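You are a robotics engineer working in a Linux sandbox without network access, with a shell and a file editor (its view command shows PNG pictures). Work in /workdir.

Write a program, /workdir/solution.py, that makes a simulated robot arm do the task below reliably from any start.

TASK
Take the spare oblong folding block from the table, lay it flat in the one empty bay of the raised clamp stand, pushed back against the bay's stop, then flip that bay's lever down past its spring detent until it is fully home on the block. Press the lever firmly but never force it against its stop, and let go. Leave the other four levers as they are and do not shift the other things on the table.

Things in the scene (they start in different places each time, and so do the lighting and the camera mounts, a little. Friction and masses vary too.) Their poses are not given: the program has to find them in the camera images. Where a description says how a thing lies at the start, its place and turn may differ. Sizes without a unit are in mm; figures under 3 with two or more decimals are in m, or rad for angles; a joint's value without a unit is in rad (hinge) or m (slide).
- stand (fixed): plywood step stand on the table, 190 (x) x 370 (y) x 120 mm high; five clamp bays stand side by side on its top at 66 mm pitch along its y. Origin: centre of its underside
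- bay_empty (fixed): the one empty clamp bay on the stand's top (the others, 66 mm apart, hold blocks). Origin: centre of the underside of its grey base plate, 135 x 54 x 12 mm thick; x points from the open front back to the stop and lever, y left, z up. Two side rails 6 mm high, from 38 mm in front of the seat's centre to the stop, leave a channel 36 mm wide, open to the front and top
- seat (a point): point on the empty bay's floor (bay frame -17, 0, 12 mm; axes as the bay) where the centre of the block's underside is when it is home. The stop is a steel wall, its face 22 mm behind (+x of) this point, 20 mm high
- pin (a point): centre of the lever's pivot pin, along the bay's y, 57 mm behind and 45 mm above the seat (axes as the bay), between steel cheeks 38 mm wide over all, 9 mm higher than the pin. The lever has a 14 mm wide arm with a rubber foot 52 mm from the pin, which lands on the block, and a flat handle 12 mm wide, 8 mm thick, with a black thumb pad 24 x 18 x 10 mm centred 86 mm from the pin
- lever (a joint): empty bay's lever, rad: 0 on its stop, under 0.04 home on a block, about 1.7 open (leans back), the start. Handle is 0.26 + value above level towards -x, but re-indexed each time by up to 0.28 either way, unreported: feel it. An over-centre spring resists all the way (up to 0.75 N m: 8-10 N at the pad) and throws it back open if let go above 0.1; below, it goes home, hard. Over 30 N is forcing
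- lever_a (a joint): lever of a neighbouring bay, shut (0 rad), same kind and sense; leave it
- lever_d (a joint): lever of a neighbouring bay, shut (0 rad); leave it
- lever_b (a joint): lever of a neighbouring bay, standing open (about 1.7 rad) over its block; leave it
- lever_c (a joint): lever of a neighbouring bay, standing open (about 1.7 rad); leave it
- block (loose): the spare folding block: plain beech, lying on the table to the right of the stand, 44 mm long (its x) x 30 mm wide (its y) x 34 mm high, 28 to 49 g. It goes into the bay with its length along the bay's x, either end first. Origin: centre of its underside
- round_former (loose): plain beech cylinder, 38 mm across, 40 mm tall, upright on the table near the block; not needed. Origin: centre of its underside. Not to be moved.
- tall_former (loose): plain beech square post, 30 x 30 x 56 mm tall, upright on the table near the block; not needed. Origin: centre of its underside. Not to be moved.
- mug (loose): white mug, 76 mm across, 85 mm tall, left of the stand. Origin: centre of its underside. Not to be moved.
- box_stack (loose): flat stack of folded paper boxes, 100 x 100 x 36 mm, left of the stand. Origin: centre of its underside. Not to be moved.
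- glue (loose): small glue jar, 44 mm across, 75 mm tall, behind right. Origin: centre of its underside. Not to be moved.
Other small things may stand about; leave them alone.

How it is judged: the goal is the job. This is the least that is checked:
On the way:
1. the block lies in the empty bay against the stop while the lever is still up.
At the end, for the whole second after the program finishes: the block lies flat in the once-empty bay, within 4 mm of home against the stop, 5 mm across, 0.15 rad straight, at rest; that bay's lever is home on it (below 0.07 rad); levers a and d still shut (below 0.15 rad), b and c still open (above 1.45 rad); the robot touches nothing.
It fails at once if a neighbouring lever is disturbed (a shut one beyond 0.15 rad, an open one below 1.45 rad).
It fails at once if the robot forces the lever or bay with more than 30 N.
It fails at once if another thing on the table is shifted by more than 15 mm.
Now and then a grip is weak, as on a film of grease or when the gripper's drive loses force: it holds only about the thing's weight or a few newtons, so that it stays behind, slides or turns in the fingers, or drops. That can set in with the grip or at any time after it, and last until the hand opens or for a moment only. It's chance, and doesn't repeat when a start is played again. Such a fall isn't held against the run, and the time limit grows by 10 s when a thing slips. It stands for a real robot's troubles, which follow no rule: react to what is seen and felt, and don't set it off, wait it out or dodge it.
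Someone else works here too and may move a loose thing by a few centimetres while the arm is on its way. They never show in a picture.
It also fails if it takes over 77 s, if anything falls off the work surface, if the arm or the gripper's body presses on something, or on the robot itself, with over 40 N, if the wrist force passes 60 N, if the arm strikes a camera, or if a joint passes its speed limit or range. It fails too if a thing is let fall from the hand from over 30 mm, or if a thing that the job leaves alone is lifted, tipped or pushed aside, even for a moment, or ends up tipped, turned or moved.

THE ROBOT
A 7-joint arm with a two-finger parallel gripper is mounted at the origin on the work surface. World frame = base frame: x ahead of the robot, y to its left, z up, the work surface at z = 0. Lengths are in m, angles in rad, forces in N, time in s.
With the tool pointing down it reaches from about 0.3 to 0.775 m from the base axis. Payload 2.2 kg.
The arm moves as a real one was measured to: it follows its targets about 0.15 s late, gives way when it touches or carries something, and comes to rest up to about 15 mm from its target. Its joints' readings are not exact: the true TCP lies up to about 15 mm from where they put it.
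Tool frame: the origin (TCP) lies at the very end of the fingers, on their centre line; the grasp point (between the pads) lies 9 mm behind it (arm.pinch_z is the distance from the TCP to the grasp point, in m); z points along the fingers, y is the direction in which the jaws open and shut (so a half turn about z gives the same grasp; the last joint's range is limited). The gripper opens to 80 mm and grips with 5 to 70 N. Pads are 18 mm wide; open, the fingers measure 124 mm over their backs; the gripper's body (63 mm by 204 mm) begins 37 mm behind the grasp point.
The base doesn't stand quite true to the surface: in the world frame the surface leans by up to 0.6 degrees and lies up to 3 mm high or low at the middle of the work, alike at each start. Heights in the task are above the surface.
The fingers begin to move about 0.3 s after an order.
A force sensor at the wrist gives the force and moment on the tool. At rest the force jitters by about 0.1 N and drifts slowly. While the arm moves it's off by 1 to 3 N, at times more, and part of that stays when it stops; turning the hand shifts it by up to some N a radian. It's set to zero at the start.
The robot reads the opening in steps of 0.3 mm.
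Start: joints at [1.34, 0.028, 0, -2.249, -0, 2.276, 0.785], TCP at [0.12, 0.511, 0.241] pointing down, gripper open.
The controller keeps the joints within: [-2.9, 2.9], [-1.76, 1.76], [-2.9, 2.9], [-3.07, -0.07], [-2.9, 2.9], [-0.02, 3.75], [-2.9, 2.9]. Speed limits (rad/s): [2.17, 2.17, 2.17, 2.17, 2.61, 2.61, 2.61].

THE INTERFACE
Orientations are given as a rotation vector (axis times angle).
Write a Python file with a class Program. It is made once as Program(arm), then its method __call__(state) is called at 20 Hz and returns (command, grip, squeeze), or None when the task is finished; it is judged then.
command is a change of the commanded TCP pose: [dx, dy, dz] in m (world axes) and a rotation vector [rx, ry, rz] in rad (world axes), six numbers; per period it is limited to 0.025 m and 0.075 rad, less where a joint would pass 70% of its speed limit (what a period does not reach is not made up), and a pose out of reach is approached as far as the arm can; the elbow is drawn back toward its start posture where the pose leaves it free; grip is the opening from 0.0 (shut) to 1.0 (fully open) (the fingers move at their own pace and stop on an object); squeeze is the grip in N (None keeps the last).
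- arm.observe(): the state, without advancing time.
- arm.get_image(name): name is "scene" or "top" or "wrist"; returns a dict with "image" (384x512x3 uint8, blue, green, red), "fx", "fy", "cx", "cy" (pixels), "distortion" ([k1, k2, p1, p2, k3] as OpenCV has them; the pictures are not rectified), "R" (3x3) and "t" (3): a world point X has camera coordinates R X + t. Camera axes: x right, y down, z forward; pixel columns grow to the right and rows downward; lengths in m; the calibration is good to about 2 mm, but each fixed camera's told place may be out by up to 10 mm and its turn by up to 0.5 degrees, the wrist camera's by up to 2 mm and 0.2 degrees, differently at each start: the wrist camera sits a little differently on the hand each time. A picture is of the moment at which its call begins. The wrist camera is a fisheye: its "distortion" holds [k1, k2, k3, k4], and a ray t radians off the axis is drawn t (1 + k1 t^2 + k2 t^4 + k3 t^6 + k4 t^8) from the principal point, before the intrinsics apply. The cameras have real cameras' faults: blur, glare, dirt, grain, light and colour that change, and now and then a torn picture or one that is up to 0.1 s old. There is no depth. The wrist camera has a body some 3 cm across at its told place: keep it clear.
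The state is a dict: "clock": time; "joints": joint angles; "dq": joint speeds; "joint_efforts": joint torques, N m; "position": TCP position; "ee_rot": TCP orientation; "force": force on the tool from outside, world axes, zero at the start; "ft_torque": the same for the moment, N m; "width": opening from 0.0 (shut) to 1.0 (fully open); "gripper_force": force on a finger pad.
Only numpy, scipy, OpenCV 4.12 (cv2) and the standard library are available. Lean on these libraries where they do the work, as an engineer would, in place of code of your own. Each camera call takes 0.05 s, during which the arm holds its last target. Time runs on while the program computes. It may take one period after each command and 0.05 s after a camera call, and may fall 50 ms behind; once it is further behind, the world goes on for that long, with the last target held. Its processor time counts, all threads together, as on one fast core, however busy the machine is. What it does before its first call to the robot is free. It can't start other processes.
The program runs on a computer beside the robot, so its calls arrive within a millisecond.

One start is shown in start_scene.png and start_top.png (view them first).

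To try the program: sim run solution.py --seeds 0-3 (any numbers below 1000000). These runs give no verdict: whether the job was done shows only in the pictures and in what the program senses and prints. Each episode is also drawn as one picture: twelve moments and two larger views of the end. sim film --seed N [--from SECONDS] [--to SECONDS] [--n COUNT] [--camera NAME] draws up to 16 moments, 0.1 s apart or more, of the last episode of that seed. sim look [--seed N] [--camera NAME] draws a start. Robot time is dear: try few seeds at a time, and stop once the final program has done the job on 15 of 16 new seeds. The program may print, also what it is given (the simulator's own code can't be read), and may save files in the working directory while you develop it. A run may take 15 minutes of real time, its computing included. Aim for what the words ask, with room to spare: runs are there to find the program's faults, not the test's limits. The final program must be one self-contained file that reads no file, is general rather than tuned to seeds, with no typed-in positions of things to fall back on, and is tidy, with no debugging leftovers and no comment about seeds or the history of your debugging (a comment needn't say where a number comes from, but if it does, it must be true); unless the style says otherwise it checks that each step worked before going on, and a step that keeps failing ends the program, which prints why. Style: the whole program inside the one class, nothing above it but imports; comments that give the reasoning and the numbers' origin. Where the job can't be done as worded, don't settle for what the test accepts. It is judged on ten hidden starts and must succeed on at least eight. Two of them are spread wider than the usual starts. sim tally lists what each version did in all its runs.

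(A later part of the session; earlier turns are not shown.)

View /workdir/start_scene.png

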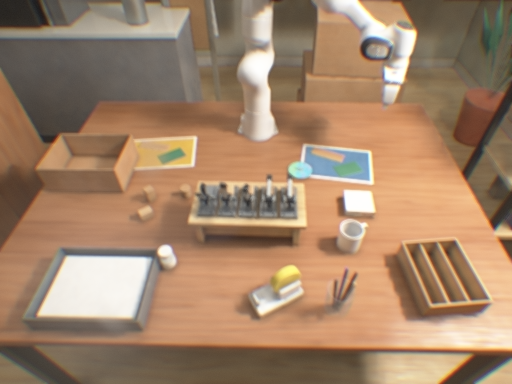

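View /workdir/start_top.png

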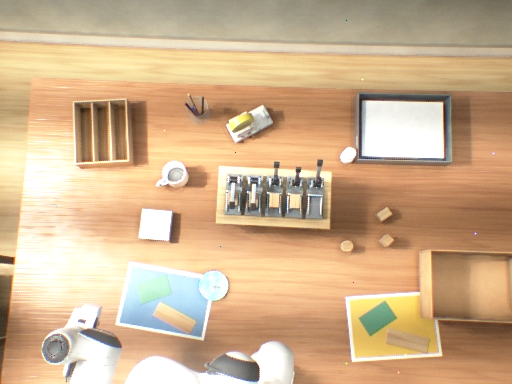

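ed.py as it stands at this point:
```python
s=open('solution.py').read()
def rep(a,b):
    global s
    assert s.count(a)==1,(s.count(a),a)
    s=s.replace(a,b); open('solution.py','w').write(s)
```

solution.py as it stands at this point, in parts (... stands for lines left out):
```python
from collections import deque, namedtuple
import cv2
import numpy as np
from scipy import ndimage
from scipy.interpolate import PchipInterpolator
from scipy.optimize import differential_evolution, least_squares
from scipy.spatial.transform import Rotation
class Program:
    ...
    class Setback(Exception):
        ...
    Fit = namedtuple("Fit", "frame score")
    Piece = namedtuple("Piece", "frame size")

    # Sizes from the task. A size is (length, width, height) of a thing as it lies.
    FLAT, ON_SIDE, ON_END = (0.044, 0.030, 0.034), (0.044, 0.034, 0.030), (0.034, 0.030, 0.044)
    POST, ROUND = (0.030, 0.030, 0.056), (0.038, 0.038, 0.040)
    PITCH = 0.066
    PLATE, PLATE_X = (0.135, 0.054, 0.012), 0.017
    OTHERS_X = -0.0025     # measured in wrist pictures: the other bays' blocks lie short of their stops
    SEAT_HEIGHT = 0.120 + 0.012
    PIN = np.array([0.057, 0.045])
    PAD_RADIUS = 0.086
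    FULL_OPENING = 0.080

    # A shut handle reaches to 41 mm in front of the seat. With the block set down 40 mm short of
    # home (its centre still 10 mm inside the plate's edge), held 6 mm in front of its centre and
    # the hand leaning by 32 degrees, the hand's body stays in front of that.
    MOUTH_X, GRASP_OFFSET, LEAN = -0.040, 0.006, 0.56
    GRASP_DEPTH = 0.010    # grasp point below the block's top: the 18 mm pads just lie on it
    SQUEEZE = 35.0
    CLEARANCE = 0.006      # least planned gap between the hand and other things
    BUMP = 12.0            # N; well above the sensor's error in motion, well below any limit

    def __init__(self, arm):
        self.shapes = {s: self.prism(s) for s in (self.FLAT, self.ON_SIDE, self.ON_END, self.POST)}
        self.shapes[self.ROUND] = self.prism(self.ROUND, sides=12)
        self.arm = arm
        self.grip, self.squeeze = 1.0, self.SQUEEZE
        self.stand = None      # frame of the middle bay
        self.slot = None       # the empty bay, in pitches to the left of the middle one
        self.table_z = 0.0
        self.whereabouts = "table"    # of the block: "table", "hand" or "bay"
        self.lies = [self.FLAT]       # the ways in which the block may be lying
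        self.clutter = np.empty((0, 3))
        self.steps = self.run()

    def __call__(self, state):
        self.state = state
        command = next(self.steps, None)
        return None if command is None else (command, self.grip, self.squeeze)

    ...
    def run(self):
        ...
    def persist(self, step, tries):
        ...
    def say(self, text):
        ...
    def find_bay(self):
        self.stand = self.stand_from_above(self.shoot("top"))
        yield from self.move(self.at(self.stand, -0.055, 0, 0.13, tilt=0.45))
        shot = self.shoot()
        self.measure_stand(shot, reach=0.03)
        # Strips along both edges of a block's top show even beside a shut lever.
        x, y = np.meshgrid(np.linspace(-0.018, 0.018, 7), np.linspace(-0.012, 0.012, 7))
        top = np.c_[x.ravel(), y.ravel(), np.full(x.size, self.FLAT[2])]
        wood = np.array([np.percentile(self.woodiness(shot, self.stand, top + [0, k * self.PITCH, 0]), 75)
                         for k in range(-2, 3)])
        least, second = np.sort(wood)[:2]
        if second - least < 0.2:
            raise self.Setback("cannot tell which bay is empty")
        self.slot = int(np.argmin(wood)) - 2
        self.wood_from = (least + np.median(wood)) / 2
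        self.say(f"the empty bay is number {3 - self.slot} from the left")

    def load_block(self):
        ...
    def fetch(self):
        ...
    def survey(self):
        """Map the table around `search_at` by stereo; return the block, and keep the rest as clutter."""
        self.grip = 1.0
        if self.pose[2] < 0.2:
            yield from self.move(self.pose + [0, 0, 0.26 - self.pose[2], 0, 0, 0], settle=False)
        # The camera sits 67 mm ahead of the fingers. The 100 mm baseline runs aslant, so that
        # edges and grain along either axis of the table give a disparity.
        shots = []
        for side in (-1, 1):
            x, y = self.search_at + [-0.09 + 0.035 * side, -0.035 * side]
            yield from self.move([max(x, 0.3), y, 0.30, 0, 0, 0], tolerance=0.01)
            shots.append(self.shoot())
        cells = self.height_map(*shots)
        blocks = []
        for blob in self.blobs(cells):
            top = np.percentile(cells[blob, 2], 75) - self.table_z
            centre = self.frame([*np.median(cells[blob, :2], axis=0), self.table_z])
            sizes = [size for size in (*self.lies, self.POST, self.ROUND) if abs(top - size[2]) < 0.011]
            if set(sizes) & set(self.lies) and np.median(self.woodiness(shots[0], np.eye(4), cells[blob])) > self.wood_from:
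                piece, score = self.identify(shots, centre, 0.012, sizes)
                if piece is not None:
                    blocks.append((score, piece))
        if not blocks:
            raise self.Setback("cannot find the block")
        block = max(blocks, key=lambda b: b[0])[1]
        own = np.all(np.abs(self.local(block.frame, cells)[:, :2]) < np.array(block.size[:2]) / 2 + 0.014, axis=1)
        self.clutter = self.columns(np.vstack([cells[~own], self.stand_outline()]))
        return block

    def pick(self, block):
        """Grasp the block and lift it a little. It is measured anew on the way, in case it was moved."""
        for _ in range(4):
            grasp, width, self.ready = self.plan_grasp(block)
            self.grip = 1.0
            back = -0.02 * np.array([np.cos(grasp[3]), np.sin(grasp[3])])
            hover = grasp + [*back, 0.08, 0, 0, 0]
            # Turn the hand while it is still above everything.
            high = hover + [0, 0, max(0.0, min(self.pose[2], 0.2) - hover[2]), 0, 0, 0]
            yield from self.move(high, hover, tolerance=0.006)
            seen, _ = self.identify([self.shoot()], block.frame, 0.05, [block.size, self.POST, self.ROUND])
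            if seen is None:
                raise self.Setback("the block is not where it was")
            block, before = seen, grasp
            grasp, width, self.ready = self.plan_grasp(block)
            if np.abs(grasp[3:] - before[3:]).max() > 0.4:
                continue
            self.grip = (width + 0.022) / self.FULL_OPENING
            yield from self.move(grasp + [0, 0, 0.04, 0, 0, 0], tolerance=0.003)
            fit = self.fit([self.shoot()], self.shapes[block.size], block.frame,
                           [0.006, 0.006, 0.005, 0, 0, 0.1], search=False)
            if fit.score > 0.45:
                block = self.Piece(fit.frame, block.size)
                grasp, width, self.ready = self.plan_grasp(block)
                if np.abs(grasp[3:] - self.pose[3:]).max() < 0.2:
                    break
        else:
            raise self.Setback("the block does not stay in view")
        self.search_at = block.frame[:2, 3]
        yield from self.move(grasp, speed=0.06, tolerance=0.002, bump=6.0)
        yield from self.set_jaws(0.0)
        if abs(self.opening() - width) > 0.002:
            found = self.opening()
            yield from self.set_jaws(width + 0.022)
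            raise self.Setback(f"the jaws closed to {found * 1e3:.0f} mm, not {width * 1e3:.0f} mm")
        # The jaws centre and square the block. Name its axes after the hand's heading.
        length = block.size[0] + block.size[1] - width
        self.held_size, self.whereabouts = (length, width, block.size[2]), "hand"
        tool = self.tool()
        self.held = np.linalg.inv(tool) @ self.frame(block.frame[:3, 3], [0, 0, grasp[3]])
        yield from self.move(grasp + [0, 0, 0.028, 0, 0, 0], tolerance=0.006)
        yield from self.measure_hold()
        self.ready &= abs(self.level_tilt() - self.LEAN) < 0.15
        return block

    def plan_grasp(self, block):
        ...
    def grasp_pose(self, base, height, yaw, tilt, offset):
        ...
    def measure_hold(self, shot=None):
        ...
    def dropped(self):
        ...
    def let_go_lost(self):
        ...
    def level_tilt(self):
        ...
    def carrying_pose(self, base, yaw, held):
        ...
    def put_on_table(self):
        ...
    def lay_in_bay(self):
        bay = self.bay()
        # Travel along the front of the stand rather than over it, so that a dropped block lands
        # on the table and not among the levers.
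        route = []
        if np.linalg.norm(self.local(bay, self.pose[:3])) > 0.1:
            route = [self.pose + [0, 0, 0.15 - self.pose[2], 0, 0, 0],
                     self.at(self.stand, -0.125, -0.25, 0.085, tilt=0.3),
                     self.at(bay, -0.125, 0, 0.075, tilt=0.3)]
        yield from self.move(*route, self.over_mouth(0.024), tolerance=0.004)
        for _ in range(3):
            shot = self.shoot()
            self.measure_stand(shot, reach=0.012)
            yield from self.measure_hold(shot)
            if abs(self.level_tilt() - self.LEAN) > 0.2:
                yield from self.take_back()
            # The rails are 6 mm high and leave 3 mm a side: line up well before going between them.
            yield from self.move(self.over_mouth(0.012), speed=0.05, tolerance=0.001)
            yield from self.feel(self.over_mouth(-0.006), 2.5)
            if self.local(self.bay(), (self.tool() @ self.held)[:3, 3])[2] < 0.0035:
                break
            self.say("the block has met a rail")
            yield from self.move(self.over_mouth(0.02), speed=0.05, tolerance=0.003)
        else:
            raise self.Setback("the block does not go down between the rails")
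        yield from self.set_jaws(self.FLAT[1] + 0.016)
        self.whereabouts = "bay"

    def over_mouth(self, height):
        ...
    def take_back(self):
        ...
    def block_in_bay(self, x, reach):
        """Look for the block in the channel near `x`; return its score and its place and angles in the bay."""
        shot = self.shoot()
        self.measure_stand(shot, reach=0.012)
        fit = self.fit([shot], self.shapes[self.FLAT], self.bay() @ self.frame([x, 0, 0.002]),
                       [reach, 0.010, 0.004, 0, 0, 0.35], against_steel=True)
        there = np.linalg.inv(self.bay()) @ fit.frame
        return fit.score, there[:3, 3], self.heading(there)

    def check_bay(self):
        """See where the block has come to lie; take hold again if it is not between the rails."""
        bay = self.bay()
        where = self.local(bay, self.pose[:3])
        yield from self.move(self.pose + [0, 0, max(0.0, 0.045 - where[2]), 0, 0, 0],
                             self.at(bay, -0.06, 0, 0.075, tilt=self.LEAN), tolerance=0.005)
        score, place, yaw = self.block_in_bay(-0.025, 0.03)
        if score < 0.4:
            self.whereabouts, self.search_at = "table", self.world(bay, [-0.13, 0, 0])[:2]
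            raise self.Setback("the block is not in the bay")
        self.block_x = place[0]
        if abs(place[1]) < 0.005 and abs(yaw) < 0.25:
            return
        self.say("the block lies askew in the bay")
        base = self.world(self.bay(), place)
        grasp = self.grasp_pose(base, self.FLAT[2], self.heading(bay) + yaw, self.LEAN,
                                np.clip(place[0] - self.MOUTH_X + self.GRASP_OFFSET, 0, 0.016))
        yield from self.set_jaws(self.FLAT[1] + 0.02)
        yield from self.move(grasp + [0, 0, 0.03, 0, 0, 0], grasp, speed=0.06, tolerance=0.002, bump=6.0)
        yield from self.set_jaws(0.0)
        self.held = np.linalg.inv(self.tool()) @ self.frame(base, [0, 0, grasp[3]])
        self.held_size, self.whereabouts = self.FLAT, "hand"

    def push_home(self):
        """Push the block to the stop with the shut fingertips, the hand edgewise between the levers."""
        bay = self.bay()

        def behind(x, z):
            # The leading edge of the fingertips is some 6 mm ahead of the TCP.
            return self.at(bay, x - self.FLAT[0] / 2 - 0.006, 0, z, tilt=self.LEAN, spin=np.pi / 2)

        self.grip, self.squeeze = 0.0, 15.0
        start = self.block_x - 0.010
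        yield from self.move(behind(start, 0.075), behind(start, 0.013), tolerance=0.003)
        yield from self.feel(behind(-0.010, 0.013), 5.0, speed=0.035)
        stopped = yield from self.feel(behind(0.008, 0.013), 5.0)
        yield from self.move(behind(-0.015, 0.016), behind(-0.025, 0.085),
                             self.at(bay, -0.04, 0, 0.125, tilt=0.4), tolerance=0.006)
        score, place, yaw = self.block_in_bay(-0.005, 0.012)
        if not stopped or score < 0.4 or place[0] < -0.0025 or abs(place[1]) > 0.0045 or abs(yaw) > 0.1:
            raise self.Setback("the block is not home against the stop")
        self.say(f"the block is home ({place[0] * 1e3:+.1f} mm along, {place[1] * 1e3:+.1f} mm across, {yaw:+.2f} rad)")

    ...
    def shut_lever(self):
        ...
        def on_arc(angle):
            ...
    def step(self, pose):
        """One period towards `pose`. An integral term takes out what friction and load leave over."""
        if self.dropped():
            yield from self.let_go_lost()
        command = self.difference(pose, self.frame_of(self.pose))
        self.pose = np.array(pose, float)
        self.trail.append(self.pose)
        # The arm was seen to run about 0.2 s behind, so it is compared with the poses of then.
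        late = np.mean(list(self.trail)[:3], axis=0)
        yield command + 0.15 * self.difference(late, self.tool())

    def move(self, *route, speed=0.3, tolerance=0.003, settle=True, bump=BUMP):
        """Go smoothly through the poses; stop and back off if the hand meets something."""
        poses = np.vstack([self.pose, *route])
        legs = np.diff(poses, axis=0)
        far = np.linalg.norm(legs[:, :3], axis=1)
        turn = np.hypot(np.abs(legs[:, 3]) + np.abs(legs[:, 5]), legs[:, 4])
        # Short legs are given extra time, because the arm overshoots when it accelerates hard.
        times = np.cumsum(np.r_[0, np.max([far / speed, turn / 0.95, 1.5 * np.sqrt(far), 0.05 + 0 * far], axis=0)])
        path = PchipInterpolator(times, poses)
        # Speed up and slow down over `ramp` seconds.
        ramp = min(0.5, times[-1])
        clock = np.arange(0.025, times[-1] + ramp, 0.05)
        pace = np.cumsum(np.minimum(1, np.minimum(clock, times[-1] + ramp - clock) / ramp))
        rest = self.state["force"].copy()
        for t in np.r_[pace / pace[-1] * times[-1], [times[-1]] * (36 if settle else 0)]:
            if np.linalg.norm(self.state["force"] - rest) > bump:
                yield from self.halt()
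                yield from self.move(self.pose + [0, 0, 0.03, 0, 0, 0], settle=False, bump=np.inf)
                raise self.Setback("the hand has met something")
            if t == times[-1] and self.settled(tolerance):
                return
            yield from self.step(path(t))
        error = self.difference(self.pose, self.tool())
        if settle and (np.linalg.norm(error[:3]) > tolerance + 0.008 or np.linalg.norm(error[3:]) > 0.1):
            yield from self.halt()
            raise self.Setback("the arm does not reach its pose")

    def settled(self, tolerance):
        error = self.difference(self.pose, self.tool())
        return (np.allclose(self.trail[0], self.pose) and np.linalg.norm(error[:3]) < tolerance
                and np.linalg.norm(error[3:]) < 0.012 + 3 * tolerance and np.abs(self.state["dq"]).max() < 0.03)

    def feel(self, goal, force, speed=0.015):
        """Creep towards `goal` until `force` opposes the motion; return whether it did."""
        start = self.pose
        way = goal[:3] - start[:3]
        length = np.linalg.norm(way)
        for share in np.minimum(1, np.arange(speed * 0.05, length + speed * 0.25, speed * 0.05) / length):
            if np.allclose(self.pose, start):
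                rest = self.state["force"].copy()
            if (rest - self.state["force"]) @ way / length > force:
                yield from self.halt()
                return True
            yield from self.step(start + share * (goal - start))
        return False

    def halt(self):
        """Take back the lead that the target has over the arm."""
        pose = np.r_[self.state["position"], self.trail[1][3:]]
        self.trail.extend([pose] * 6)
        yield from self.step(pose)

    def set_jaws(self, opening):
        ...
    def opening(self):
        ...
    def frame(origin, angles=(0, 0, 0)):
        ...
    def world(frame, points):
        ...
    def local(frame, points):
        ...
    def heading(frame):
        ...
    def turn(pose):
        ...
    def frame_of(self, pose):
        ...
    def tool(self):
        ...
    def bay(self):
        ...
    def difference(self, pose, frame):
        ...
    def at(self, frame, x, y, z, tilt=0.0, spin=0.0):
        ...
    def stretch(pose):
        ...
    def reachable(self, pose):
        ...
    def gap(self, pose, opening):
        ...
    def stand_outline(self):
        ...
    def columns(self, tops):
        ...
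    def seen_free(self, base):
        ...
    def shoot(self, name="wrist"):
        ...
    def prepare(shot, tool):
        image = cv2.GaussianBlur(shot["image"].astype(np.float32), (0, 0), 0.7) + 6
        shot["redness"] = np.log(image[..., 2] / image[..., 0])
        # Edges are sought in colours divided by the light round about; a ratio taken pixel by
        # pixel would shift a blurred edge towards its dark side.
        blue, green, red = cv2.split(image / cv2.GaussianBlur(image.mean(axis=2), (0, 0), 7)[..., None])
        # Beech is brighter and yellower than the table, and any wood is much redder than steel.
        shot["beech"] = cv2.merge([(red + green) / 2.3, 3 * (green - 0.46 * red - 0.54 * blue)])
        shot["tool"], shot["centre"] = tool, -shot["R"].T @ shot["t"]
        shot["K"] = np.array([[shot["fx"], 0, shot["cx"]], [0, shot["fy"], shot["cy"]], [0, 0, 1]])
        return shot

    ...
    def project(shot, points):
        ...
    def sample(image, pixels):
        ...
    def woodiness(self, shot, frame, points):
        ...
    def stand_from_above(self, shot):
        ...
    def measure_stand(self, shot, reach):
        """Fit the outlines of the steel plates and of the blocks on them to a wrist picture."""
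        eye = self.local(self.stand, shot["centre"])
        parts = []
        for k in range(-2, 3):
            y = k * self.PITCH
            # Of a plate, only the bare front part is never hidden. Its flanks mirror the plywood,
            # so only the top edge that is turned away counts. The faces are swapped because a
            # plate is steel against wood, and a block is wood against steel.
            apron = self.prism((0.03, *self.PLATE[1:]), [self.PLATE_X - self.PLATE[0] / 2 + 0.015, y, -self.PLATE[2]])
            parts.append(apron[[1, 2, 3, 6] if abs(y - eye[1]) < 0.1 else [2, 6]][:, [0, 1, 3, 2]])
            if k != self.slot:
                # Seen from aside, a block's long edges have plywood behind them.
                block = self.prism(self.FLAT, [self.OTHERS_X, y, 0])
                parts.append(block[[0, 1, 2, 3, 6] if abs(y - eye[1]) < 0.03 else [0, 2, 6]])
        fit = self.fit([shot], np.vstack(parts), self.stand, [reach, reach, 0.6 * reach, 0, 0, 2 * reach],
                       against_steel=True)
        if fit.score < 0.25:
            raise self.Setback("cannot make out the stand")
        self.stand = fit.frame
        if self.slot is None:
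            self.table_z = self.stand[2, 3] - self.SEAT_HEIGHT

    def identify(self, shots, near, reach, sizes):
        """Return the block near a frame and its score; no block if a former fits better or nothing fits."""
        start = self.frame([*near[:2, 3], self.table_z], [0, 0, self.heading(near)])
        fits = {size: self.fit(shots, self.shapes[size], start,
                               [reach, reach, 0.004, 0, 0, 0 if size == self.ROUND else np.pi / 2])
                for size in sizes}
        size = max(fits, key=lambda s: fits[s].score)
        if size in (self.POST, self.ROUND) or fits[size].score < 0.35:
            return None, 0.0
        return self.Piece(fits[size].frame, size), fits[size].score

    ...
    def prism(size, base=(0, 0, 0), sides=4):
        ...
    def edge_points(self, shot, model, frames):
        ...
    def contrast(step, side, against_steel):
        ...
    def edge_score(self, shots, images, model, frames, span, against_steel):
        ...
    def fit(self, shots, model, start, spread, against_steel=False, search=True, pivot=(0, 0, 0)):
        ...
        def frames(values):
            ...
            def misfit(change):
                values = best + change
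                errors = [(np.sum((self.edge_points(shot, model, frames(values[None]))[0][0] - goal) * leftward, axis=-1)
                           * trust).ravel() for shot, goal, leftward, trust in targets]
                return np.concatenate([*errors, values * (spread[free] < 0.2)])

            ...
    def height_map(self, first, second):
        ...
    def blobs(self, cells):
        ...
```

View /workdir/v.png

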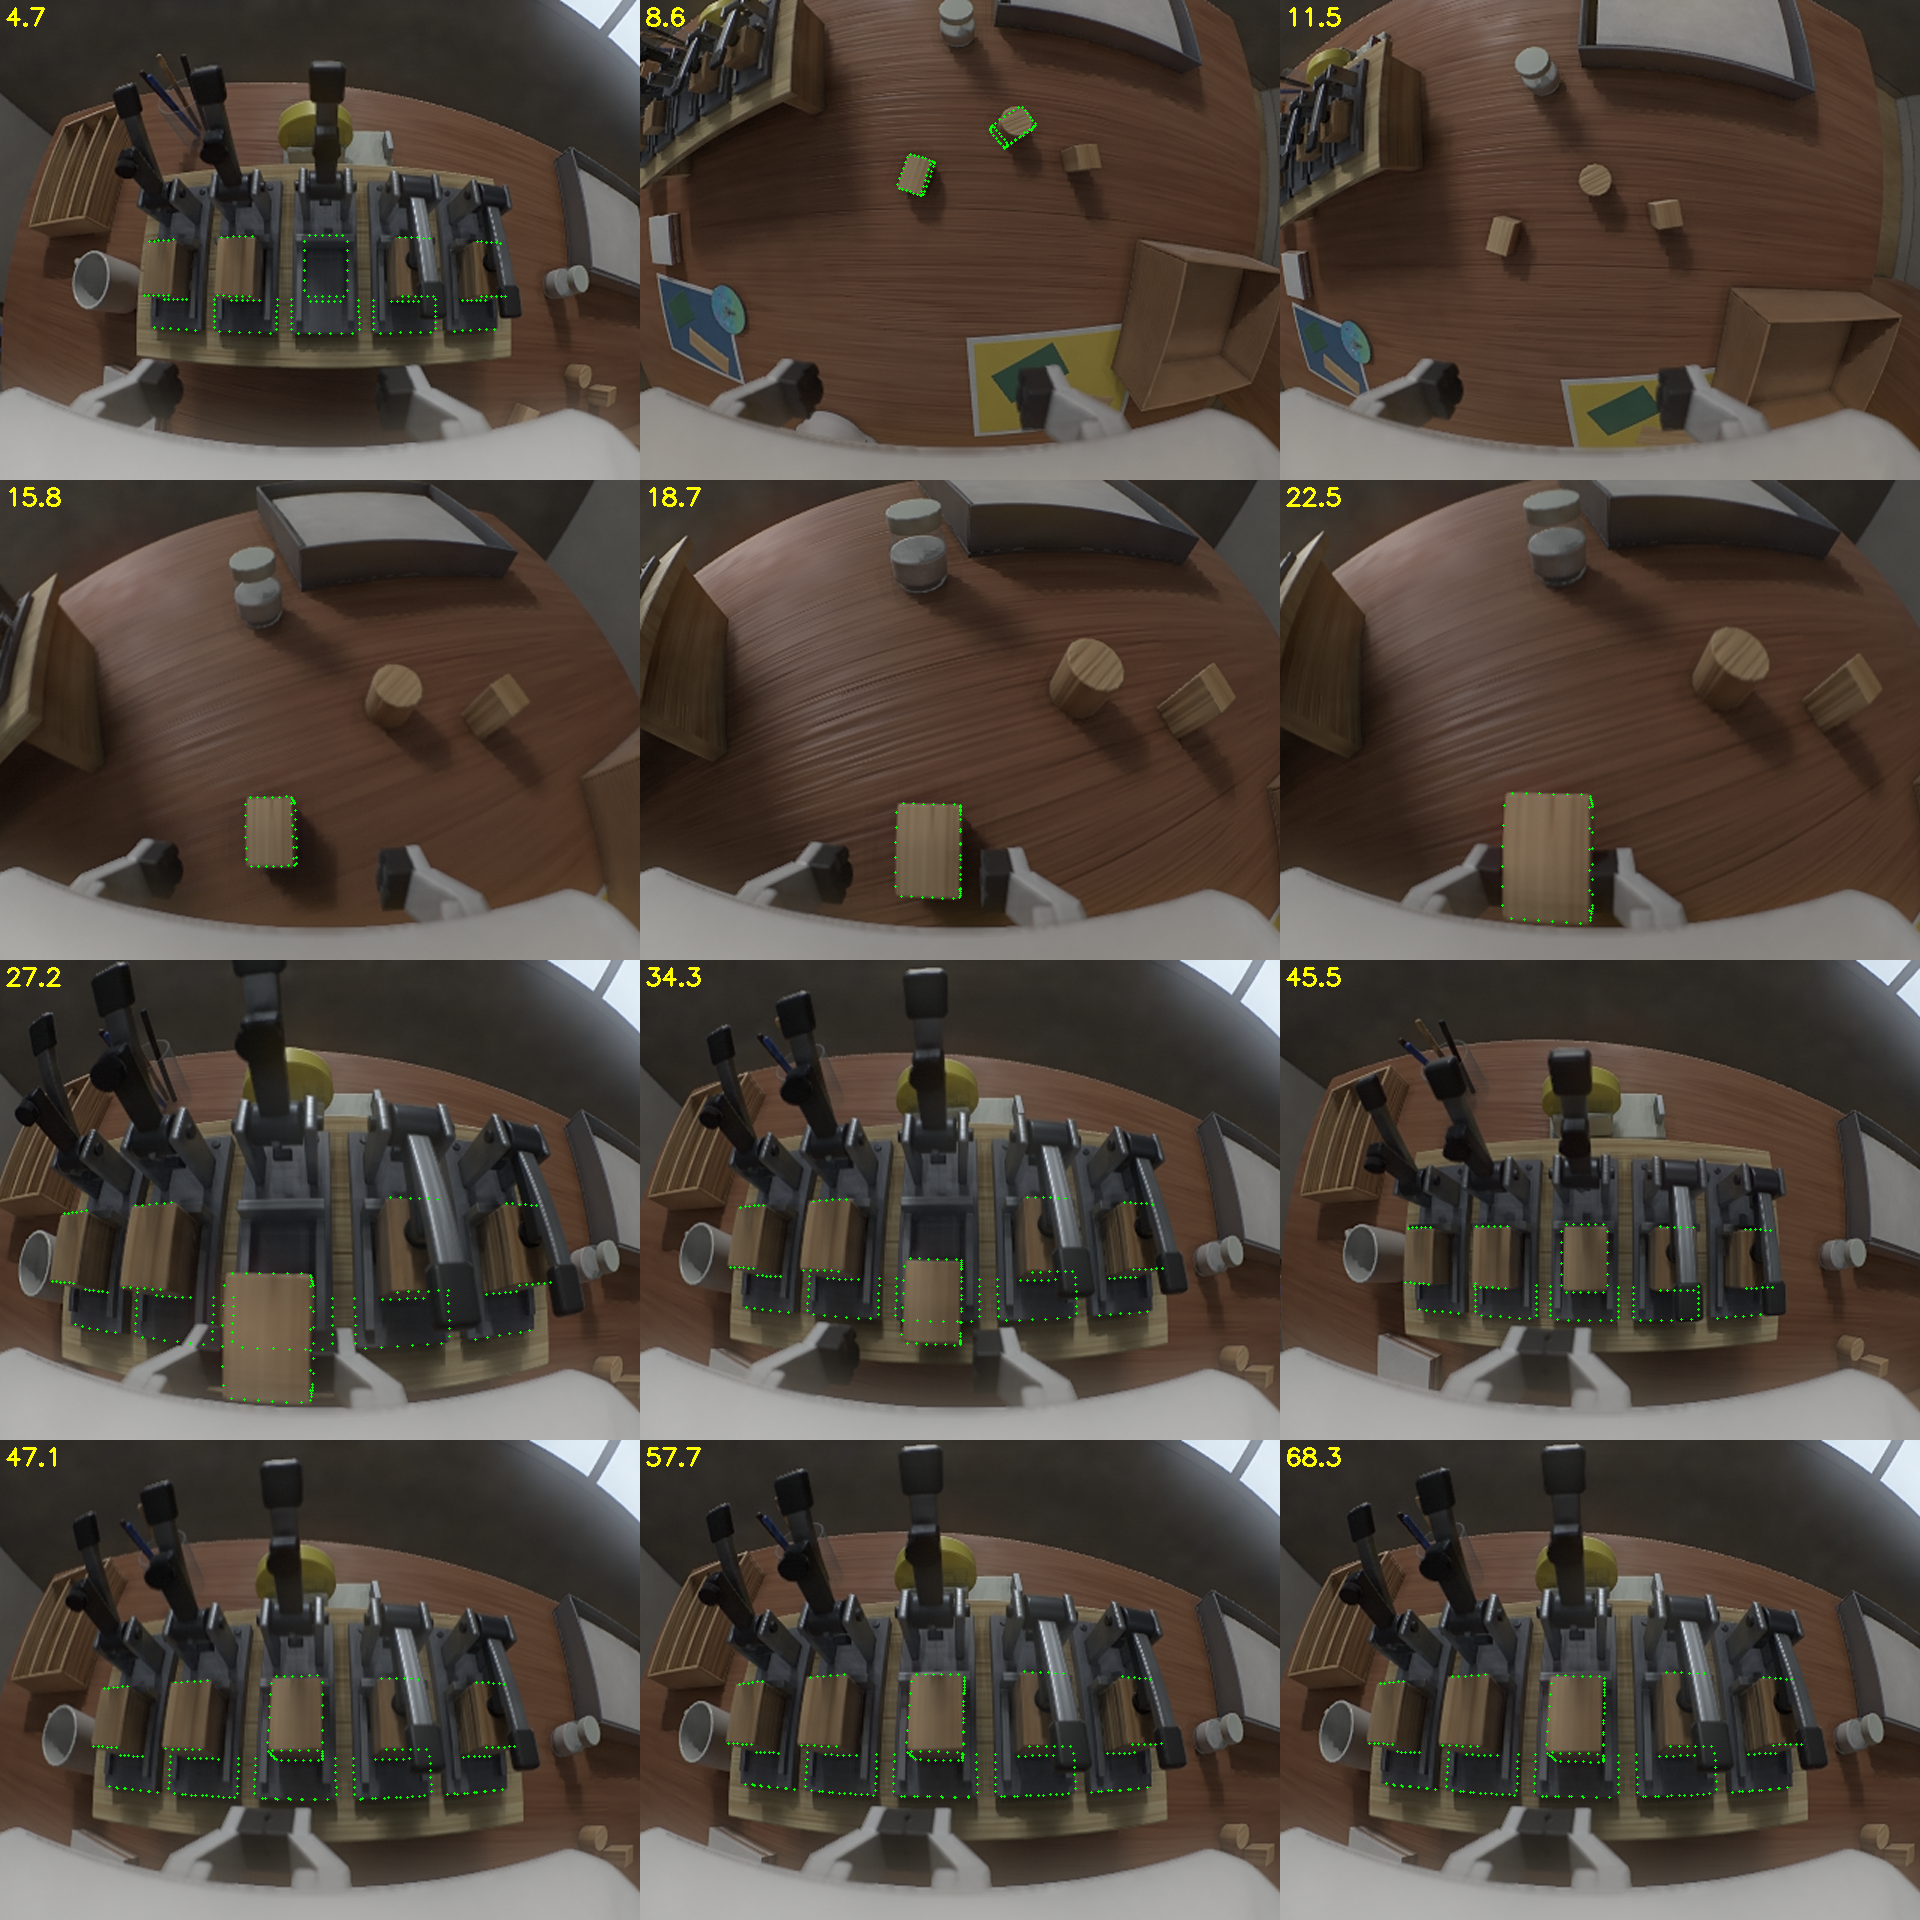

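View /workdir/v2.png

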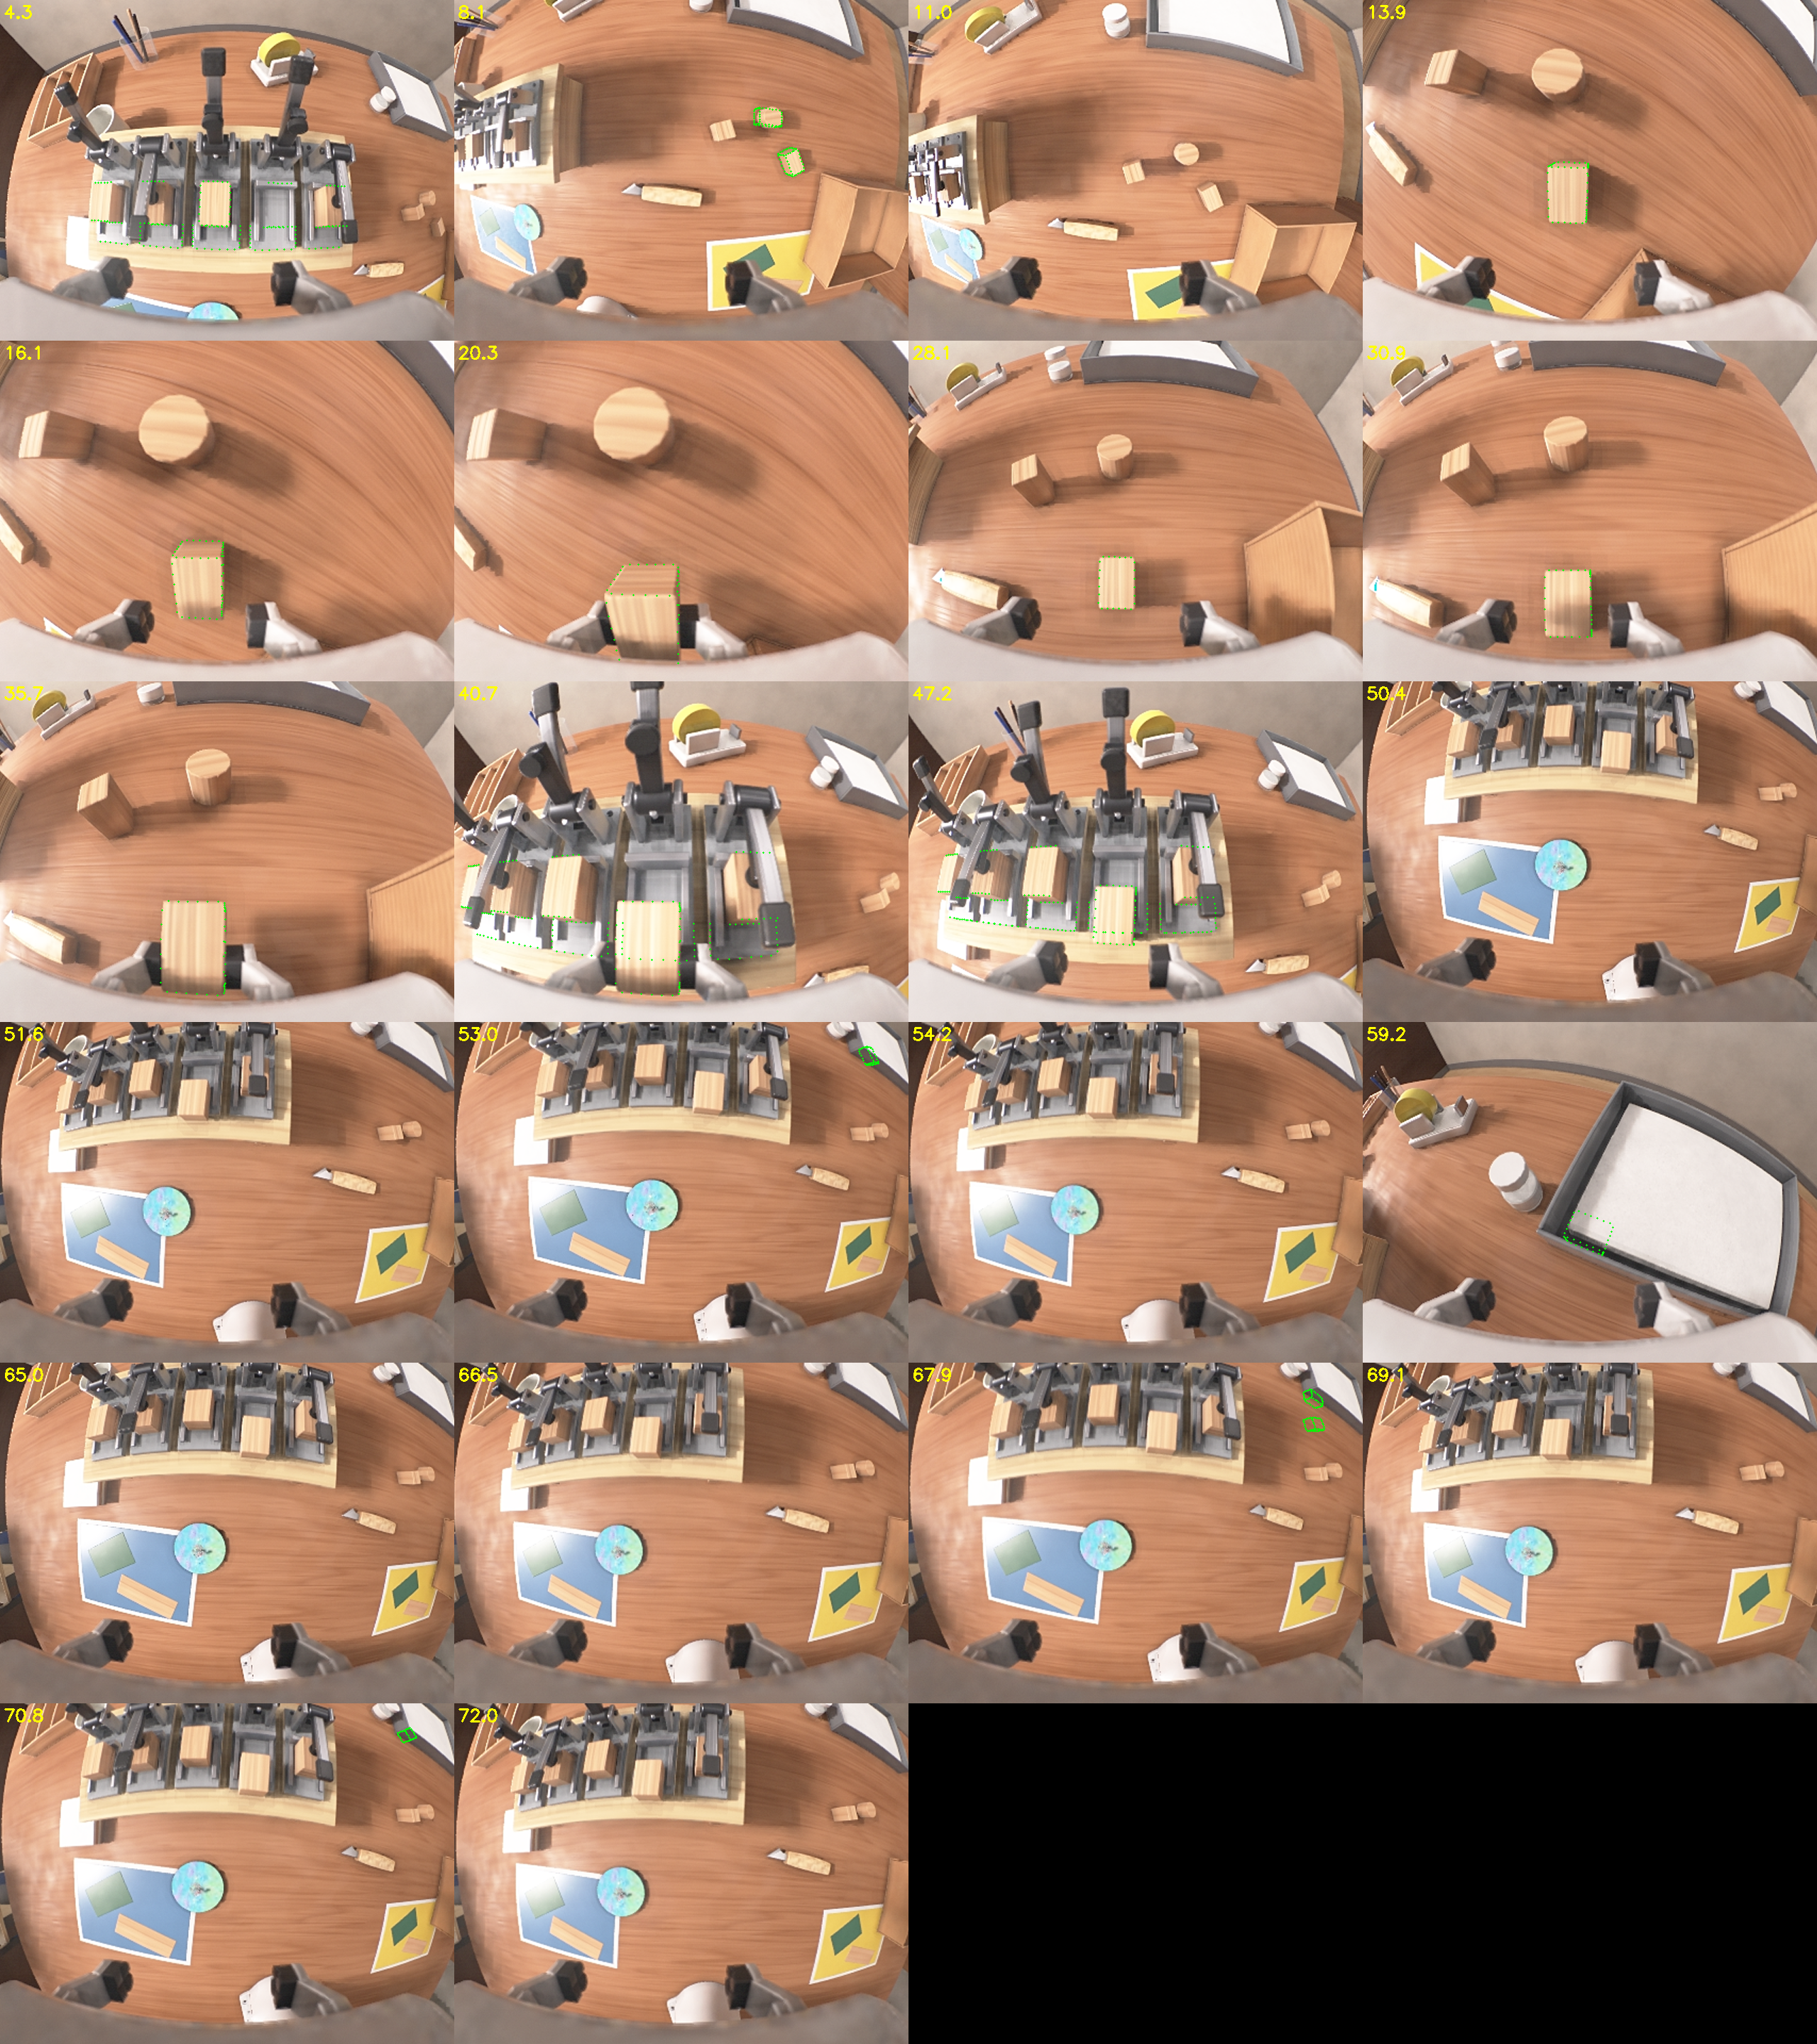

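```bash
cd /workdir; python3 - <<'E'
from ed import *
rep("""    PLATE, PLATE_X = (0.135, 0.054, 0.012), 0.017
    OTHERS_X = -0.0025     # measured in wrist pictures: the other bays' blocks lie short of their stops
""","""    PLATE, PLATE_X = (0.135, 0.054, 0.012), 0.017
    PLATE_FRONT = -0.048   # the front edge as it shows in wrist pictures, measured from blocks that are home
""")
rep("[self.PLATE_X - self.PLATE[0] / 2 + 0.015, y,","[self.PLATE_FRONT + 0.015, y,")
rep("[self.OTHERS_X, y, 0]","[0, y, 0]")
rep("""set down 40 mm short of
    # home (its centre still 10 mm inside the plate's edge), held 6 mm""","""set down 38 mm short of
    # home (its centre still 10 mm inside the plate's edge), held 7 mm""")
rep("= -0.040, 0.006, 0.56","= -0.038, 0.007, 0.56")
rep("3 * (green - 0.46 * red - 0.54 * blue)])","3 * (green - 0.46 * red - 0.54 * blue), (red - blue) / 2])")
rep("""self.bay() @ self.frame([x, 0, 0.002]),
                       [reach, 0.010, 0.004, 0, 0, 0.35], against_steel=True)""","""self.bay() @ self.frame([x, 0, 0]),
                       [reach, 0.010, 0, 0, 0, 0.35])""")
rep("values * (spread[free] < 0.2)]","2 * values * (spread[free] < 0.2)]")
rep("fits[size].score < 0.35","fits[size].score < 0.5")
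rep("""            if set(sizes) & set(self.lies) and np.median(self.woodiness(shots[0], np.eye(4), cells[blob])) > self.wood_from:
""","""            if (set(sizes) & set(self.lies) and np.linalg.norm(centre[:2, 3] - self.search_at) < 0.33
                    and np.median(self.woodiness(shots[0], np.eye(4), cells[blob])) > self.wood_from):
""")
rep("""        late = np.mean(list(self.trail)[:3], axis=0)
        yield command + 0.15 * self.difference(late, self.tool())""","""        # Its joints lag unequally, and adding that up at speed would only cause overshoot.
        late = np.mean(list(self.trail)[:3], axis=0)
        pace = np.linalg.norm(np.ptp(self.trail, axis=0) * [1, 1, 1, 0.15, 0.15, 0.05]) / 0.25
        yield command + 0.17 / (1 + (pace / 0.04) ** 2) * self.difference(late, self.tool())""")
rep("""        return (np.allclose(self.trail[0], self.pose) and np.linalg.norm(error[:3]) < tolerance
                and np.linalg.norm(error[3:]) < 0.012 + 3 * tolerance and np.abs(self.state["dq"]).max() < 0.03)""",
"""        # Still enough that a picture which is 0.1 s old is out by less than a millimetre.
        drift = np.linalg.inv(self.recent[0]) @ self.recent[-1]
        still = np.linalg.norm(drift[:3, 3]) < 0.0008 and Rotation.from_matrix(drift[:3, :3]).magnitude() < 0.004
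        near = np.linalg.norm(error[:3] / tolerance) < 1 and np.linalg.norm(error[3:]) < 0.02 + 3 * np.min(tolerance)
        return np.allclose(self.trail[0], self.pose) and still and near""")
rep("        self.state = state\n        command","        self.state = state\n        self.recent.append(self.tool())\n        command")
rep("        self.steps = self.run()","        self.recent = deque(maxlen=3)\n        self.steps = self.run()")
rep("np.linalg.norm(error[:3]) > tolerance + 0.008 or","np.linalg.norm(error[:3]) > np.max(tolerance) + 0.008 or")
rep("speed=0.05, tolerance=0.001)","speed=0.05, tolerance=np.array([0.003, 0.001, 0.003]))")
rep("yield from self.move(self.at(self.stand, -0.055, 0, 0.13, tilt=0.45))","yield from self.move(self.at(self.stand, -0.055, 0, 0.13, tilt=0.35), tolerance=0.015)")
rep("0.30, 0, 0, 0], tolerance=0.01)","0.30, 0, 0, 0], tolerance=0.015)")
rep("yield from self.move(high, hover, tolerance=0.006)","yield from self.move(high, hover, tolerance=0.012)")
rep("yield from self.move(grasp + [0, 0, 0.04, 0, 0, 0], tolerance=0.003)","yield from self.move(grasp + [0, 0, 0.035, 0, 0, 0], tolerance=0.006)")
rep("speed=0.06, tolerance=0.002, bump=6.0)\n        yield from self.set_jaws(0.0)\n        if abs","speed=0.06, tolerance=0.003, bump=6.0)\n        yield from self.set_jaws(0.0)\n        if abs")
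rep("0.028, 0, 0, 0], tolerance=0.006)","0.025, 0, 0, 0], tolerance=0.012)")
rep("self.over_mouth(0.024), tolerance=0.004)","self.over_mouth(0.024), tolerance=0.007)")
rep("self.at(bay, -0.06, 0, 0.075, tilt=self.LEAN), tolerance=0.005)","self.at(bay, -0.065, 0, 0.07, tilt=self.LEAN), speed=0.12, tolerance=0.012)")
rep("""some 6 mm ahead of the TCP.
            return self.at(bay, x - self.FLAT[0] / 2 - 0.006,""","""some 9 mm ahead of the TCP.
            return self.at(bay, x - self.FLAT[0] / 2 - 0.009,""")
rep("""        start = self.block_x - 0.010
        yield from self.move(behind(start, 0.075), behind(start, 0.013), tolerance=0.003)
        yield from self.feel(behind(-0.010, 0.013), 5.0, speed=0.035)
        stopped = yield from self.feel(behind(0.008, 0.013), 5.0)
        yield from self.move(behind(-0.015, 0.016), behind(-0.025, 0.085),
                             self.at(bay, -0.04, 0, 0.125, tilt=0.4), tolerance=0.006)
""","""        start = self.block_x - 0.009
        yield from self.move(behind(start, 0.065), behind(start, 0.014), speed=0.08, tolerance=0.006)
        stopped = yield from self.feel(behind(0.012, 0.014), 5.0)
        yield from self.move(behind(-0.02, 0.02), behind(-0.03, 0.075),
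                             self.at(bay, -0.04, 0, 0.13, tilt=0.35), speed=0.12, tolerance=0.012)
""")
rep("place[0] < -0.0025 or abs(place[1]) > 0.0045","place[0] < -0.003 or abs(place[1]) > 0.005")
a=s.index("    def feel(self"); b=s.index("    def halt(self")
rep(s[a:b],'''    def feel(self, goal, force):
        """Advance towards `goal`, creeping over the last 20 mm; return whether `force` opposed the motion."""
        start, rest = self.pose, self.state["force"].copy()
        way = goal[:3] - start[:3]
        length, gone = np.linalg.norm(way), 0.0
        # Counting on past the goal gives the arm time to catch up.
        while gone < length + 0.004:
            if (rest - self.state["force"]) @ way / length > force:
                yield from self.halt()
                return True
            gone += 0.05 * np.interp(length - gone, [0.02, 0.03], [0.015, 0.04])
            yield from self.step(start + min(1.0, gone / length) * (goal - start))
        return False

''')
E
sim run dev.py --seeds 1-2
```

```text
seed 1: ran (49.53 s, 1.43 s of it while the program computed)
  peaks (forces smoothed over 0.04 s; joint_speed as a share of its limit): {'wrist_N': 25.59, 'joint_speed': 0.73}
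  printed:
    log L620_137
    [  3.6 s] the empty bay is number 3 from the left
    [  8.3 s] plan (0.044, 0.03, 0.034) [ 0.4755 -0.2034  0.0051] [-0.3325  0.56    0.    ] gap 0.071 True
    [ 12.4 s] plan (0.044, 0.03, 0.034) [ 0.4824 -0.1948  0.0035] [-0.3176  0.56    0.    ] gap 0.063 True
    [ 14.2 s] plan (0.044, 0.03, 0.034) [ 0.4825 -0.1946  0.0038] [-0.3185  0.56    0.    ] gap 0.063 True
    [ 17.7 s] held d [-0.8812 -1.7264  0.8245] tilt 0.577 w 0.0296
    [ 22.4 s] held d [-1.7789 -0.0401  2.216 ] tilt 0.590 w 0.0296
    [ 24.8 s] feel True tcp [-38.2376  -0.5351  20.8106] blk [-37.6146   1.4427   0.018 ]
    [ 27.4 s] in bay 0.79 [-38.3236   1.3988   0.    ] -0.000
    [ 32.9 s] feel True tcp [-32.3172  -0.1064  13.8856] blk [-24.6793 -11.1496  -2.1251]
    [ 36.4 s] in bay 0.81 [-0.3405  2.61    0.    ] -0.001
    [ 36.4 s] the block is home (-0.3 mm along, +2.6 mm across, -0.00 rad)
    [ 48.2 s] done: the block is home and the lever is shut on it
seed 2: ran (68.19 s, 2.09 s of it while the program computed)
  peaks (forces smoothed over 0.04 s; joint_speed as a share of its limit): {'wrist_N': 26.88, 'joint_speed': 0.71}; upsets: ['block was moved 19 mm at 10.0 s']
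  printed:
    log L461_128
    [  3.3 s] the empty bay is number 2 from the left
    [  7.5 s] plan (0.044, 0.03, 0.034) [ 0.5486 -0.1723 -0.0021] [-1.3444  0.      0.    ] gap 0.026 False
    [ 11.7 s] plan (0.044, 0.03, 0.034) [ 0.5682 -0.1749  0.0031] [-1.3017  0.      0.    ] gap 0.016 False
    [ 13.5 s] plan (0.044, 0.03, 0.034) [ 0.5682 -0.1741  0.0039] [-1.3075  0.      0.    ] gap 0.017 False
    [ 17.4 s] held d [-1.4695 -2.5305  0.3349] tilt 0.004 w 0.0296
    [ 17.4 s] putting the block down to take a better hold
    [ 21.5 s] feel True tcp [  39.146  -468.1128 -117.3625] blk [  40.1975 -465.6661 -131.6276]
    [ 23.2 s] plan (0.044, 0.03, 0.034) [ 0.5212 -0.2715  0.0033] [-1.5708  0.56    0.    ] gap 0.037 True
    [ 25.2 s] plan (0.044, 0.03, 0.034) [ 0.5231 -0.2735  0.0035] [-1.5648  0.56    0.    ] gap 0.035 True
    [ 26.7 s] plan (0.044, 0.03, 0.034) [ 0.5228 -0.2729  0.0042] [-1.5638  0.56    0.    ] gap 0.035 True
    [ 30.3 s] held d [-0.5507 -1.4237 -0.2647] tilt 0.567 w 0.0296
    [ 35.9 s] held d [ 0.7514 -1.542  -0.2001] tilt 0.583 w 0.0296
    [ 39.8 s] feel True tcp [-40.299   -2.81    20.2047] blk [-38.2846  -1.3738   4.2547]
    [ 39.8 s] the block has met a rail
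    [ 41.9 s] held d [-0.4945  1.5833 -0.3406] tilt 0.579 w 0.0296
    [ 44.3 s] feel False tcp [-38.4255   1.7543  16.1894] blk [-37.1604   1.5768   0.2412]
    [ 46.9 s] in bay 0.75 [-37.3432   3.2448   0.    ] -0.008
    [ 52.3 s] feel True tcp [-31.937   -0.2551  13.7288] blk [-24.4161  -7.8433   1.8193]
    [ 55.8 s] in bay 0.82 [-0.8388  1.5591  0.    ] -0.025
    [ 55.8 s] the block is home (-0.8 mm along, +1.6 mm across, -0.03 rad)
    [ 66.9 s] done: the block is home and the lever is shut on it
seed 1 drawn, picture: /workdir/pics/film_26_1.png
seed 2 drawn, picture: /workdir/pics/film_26_2.png
2 run
```

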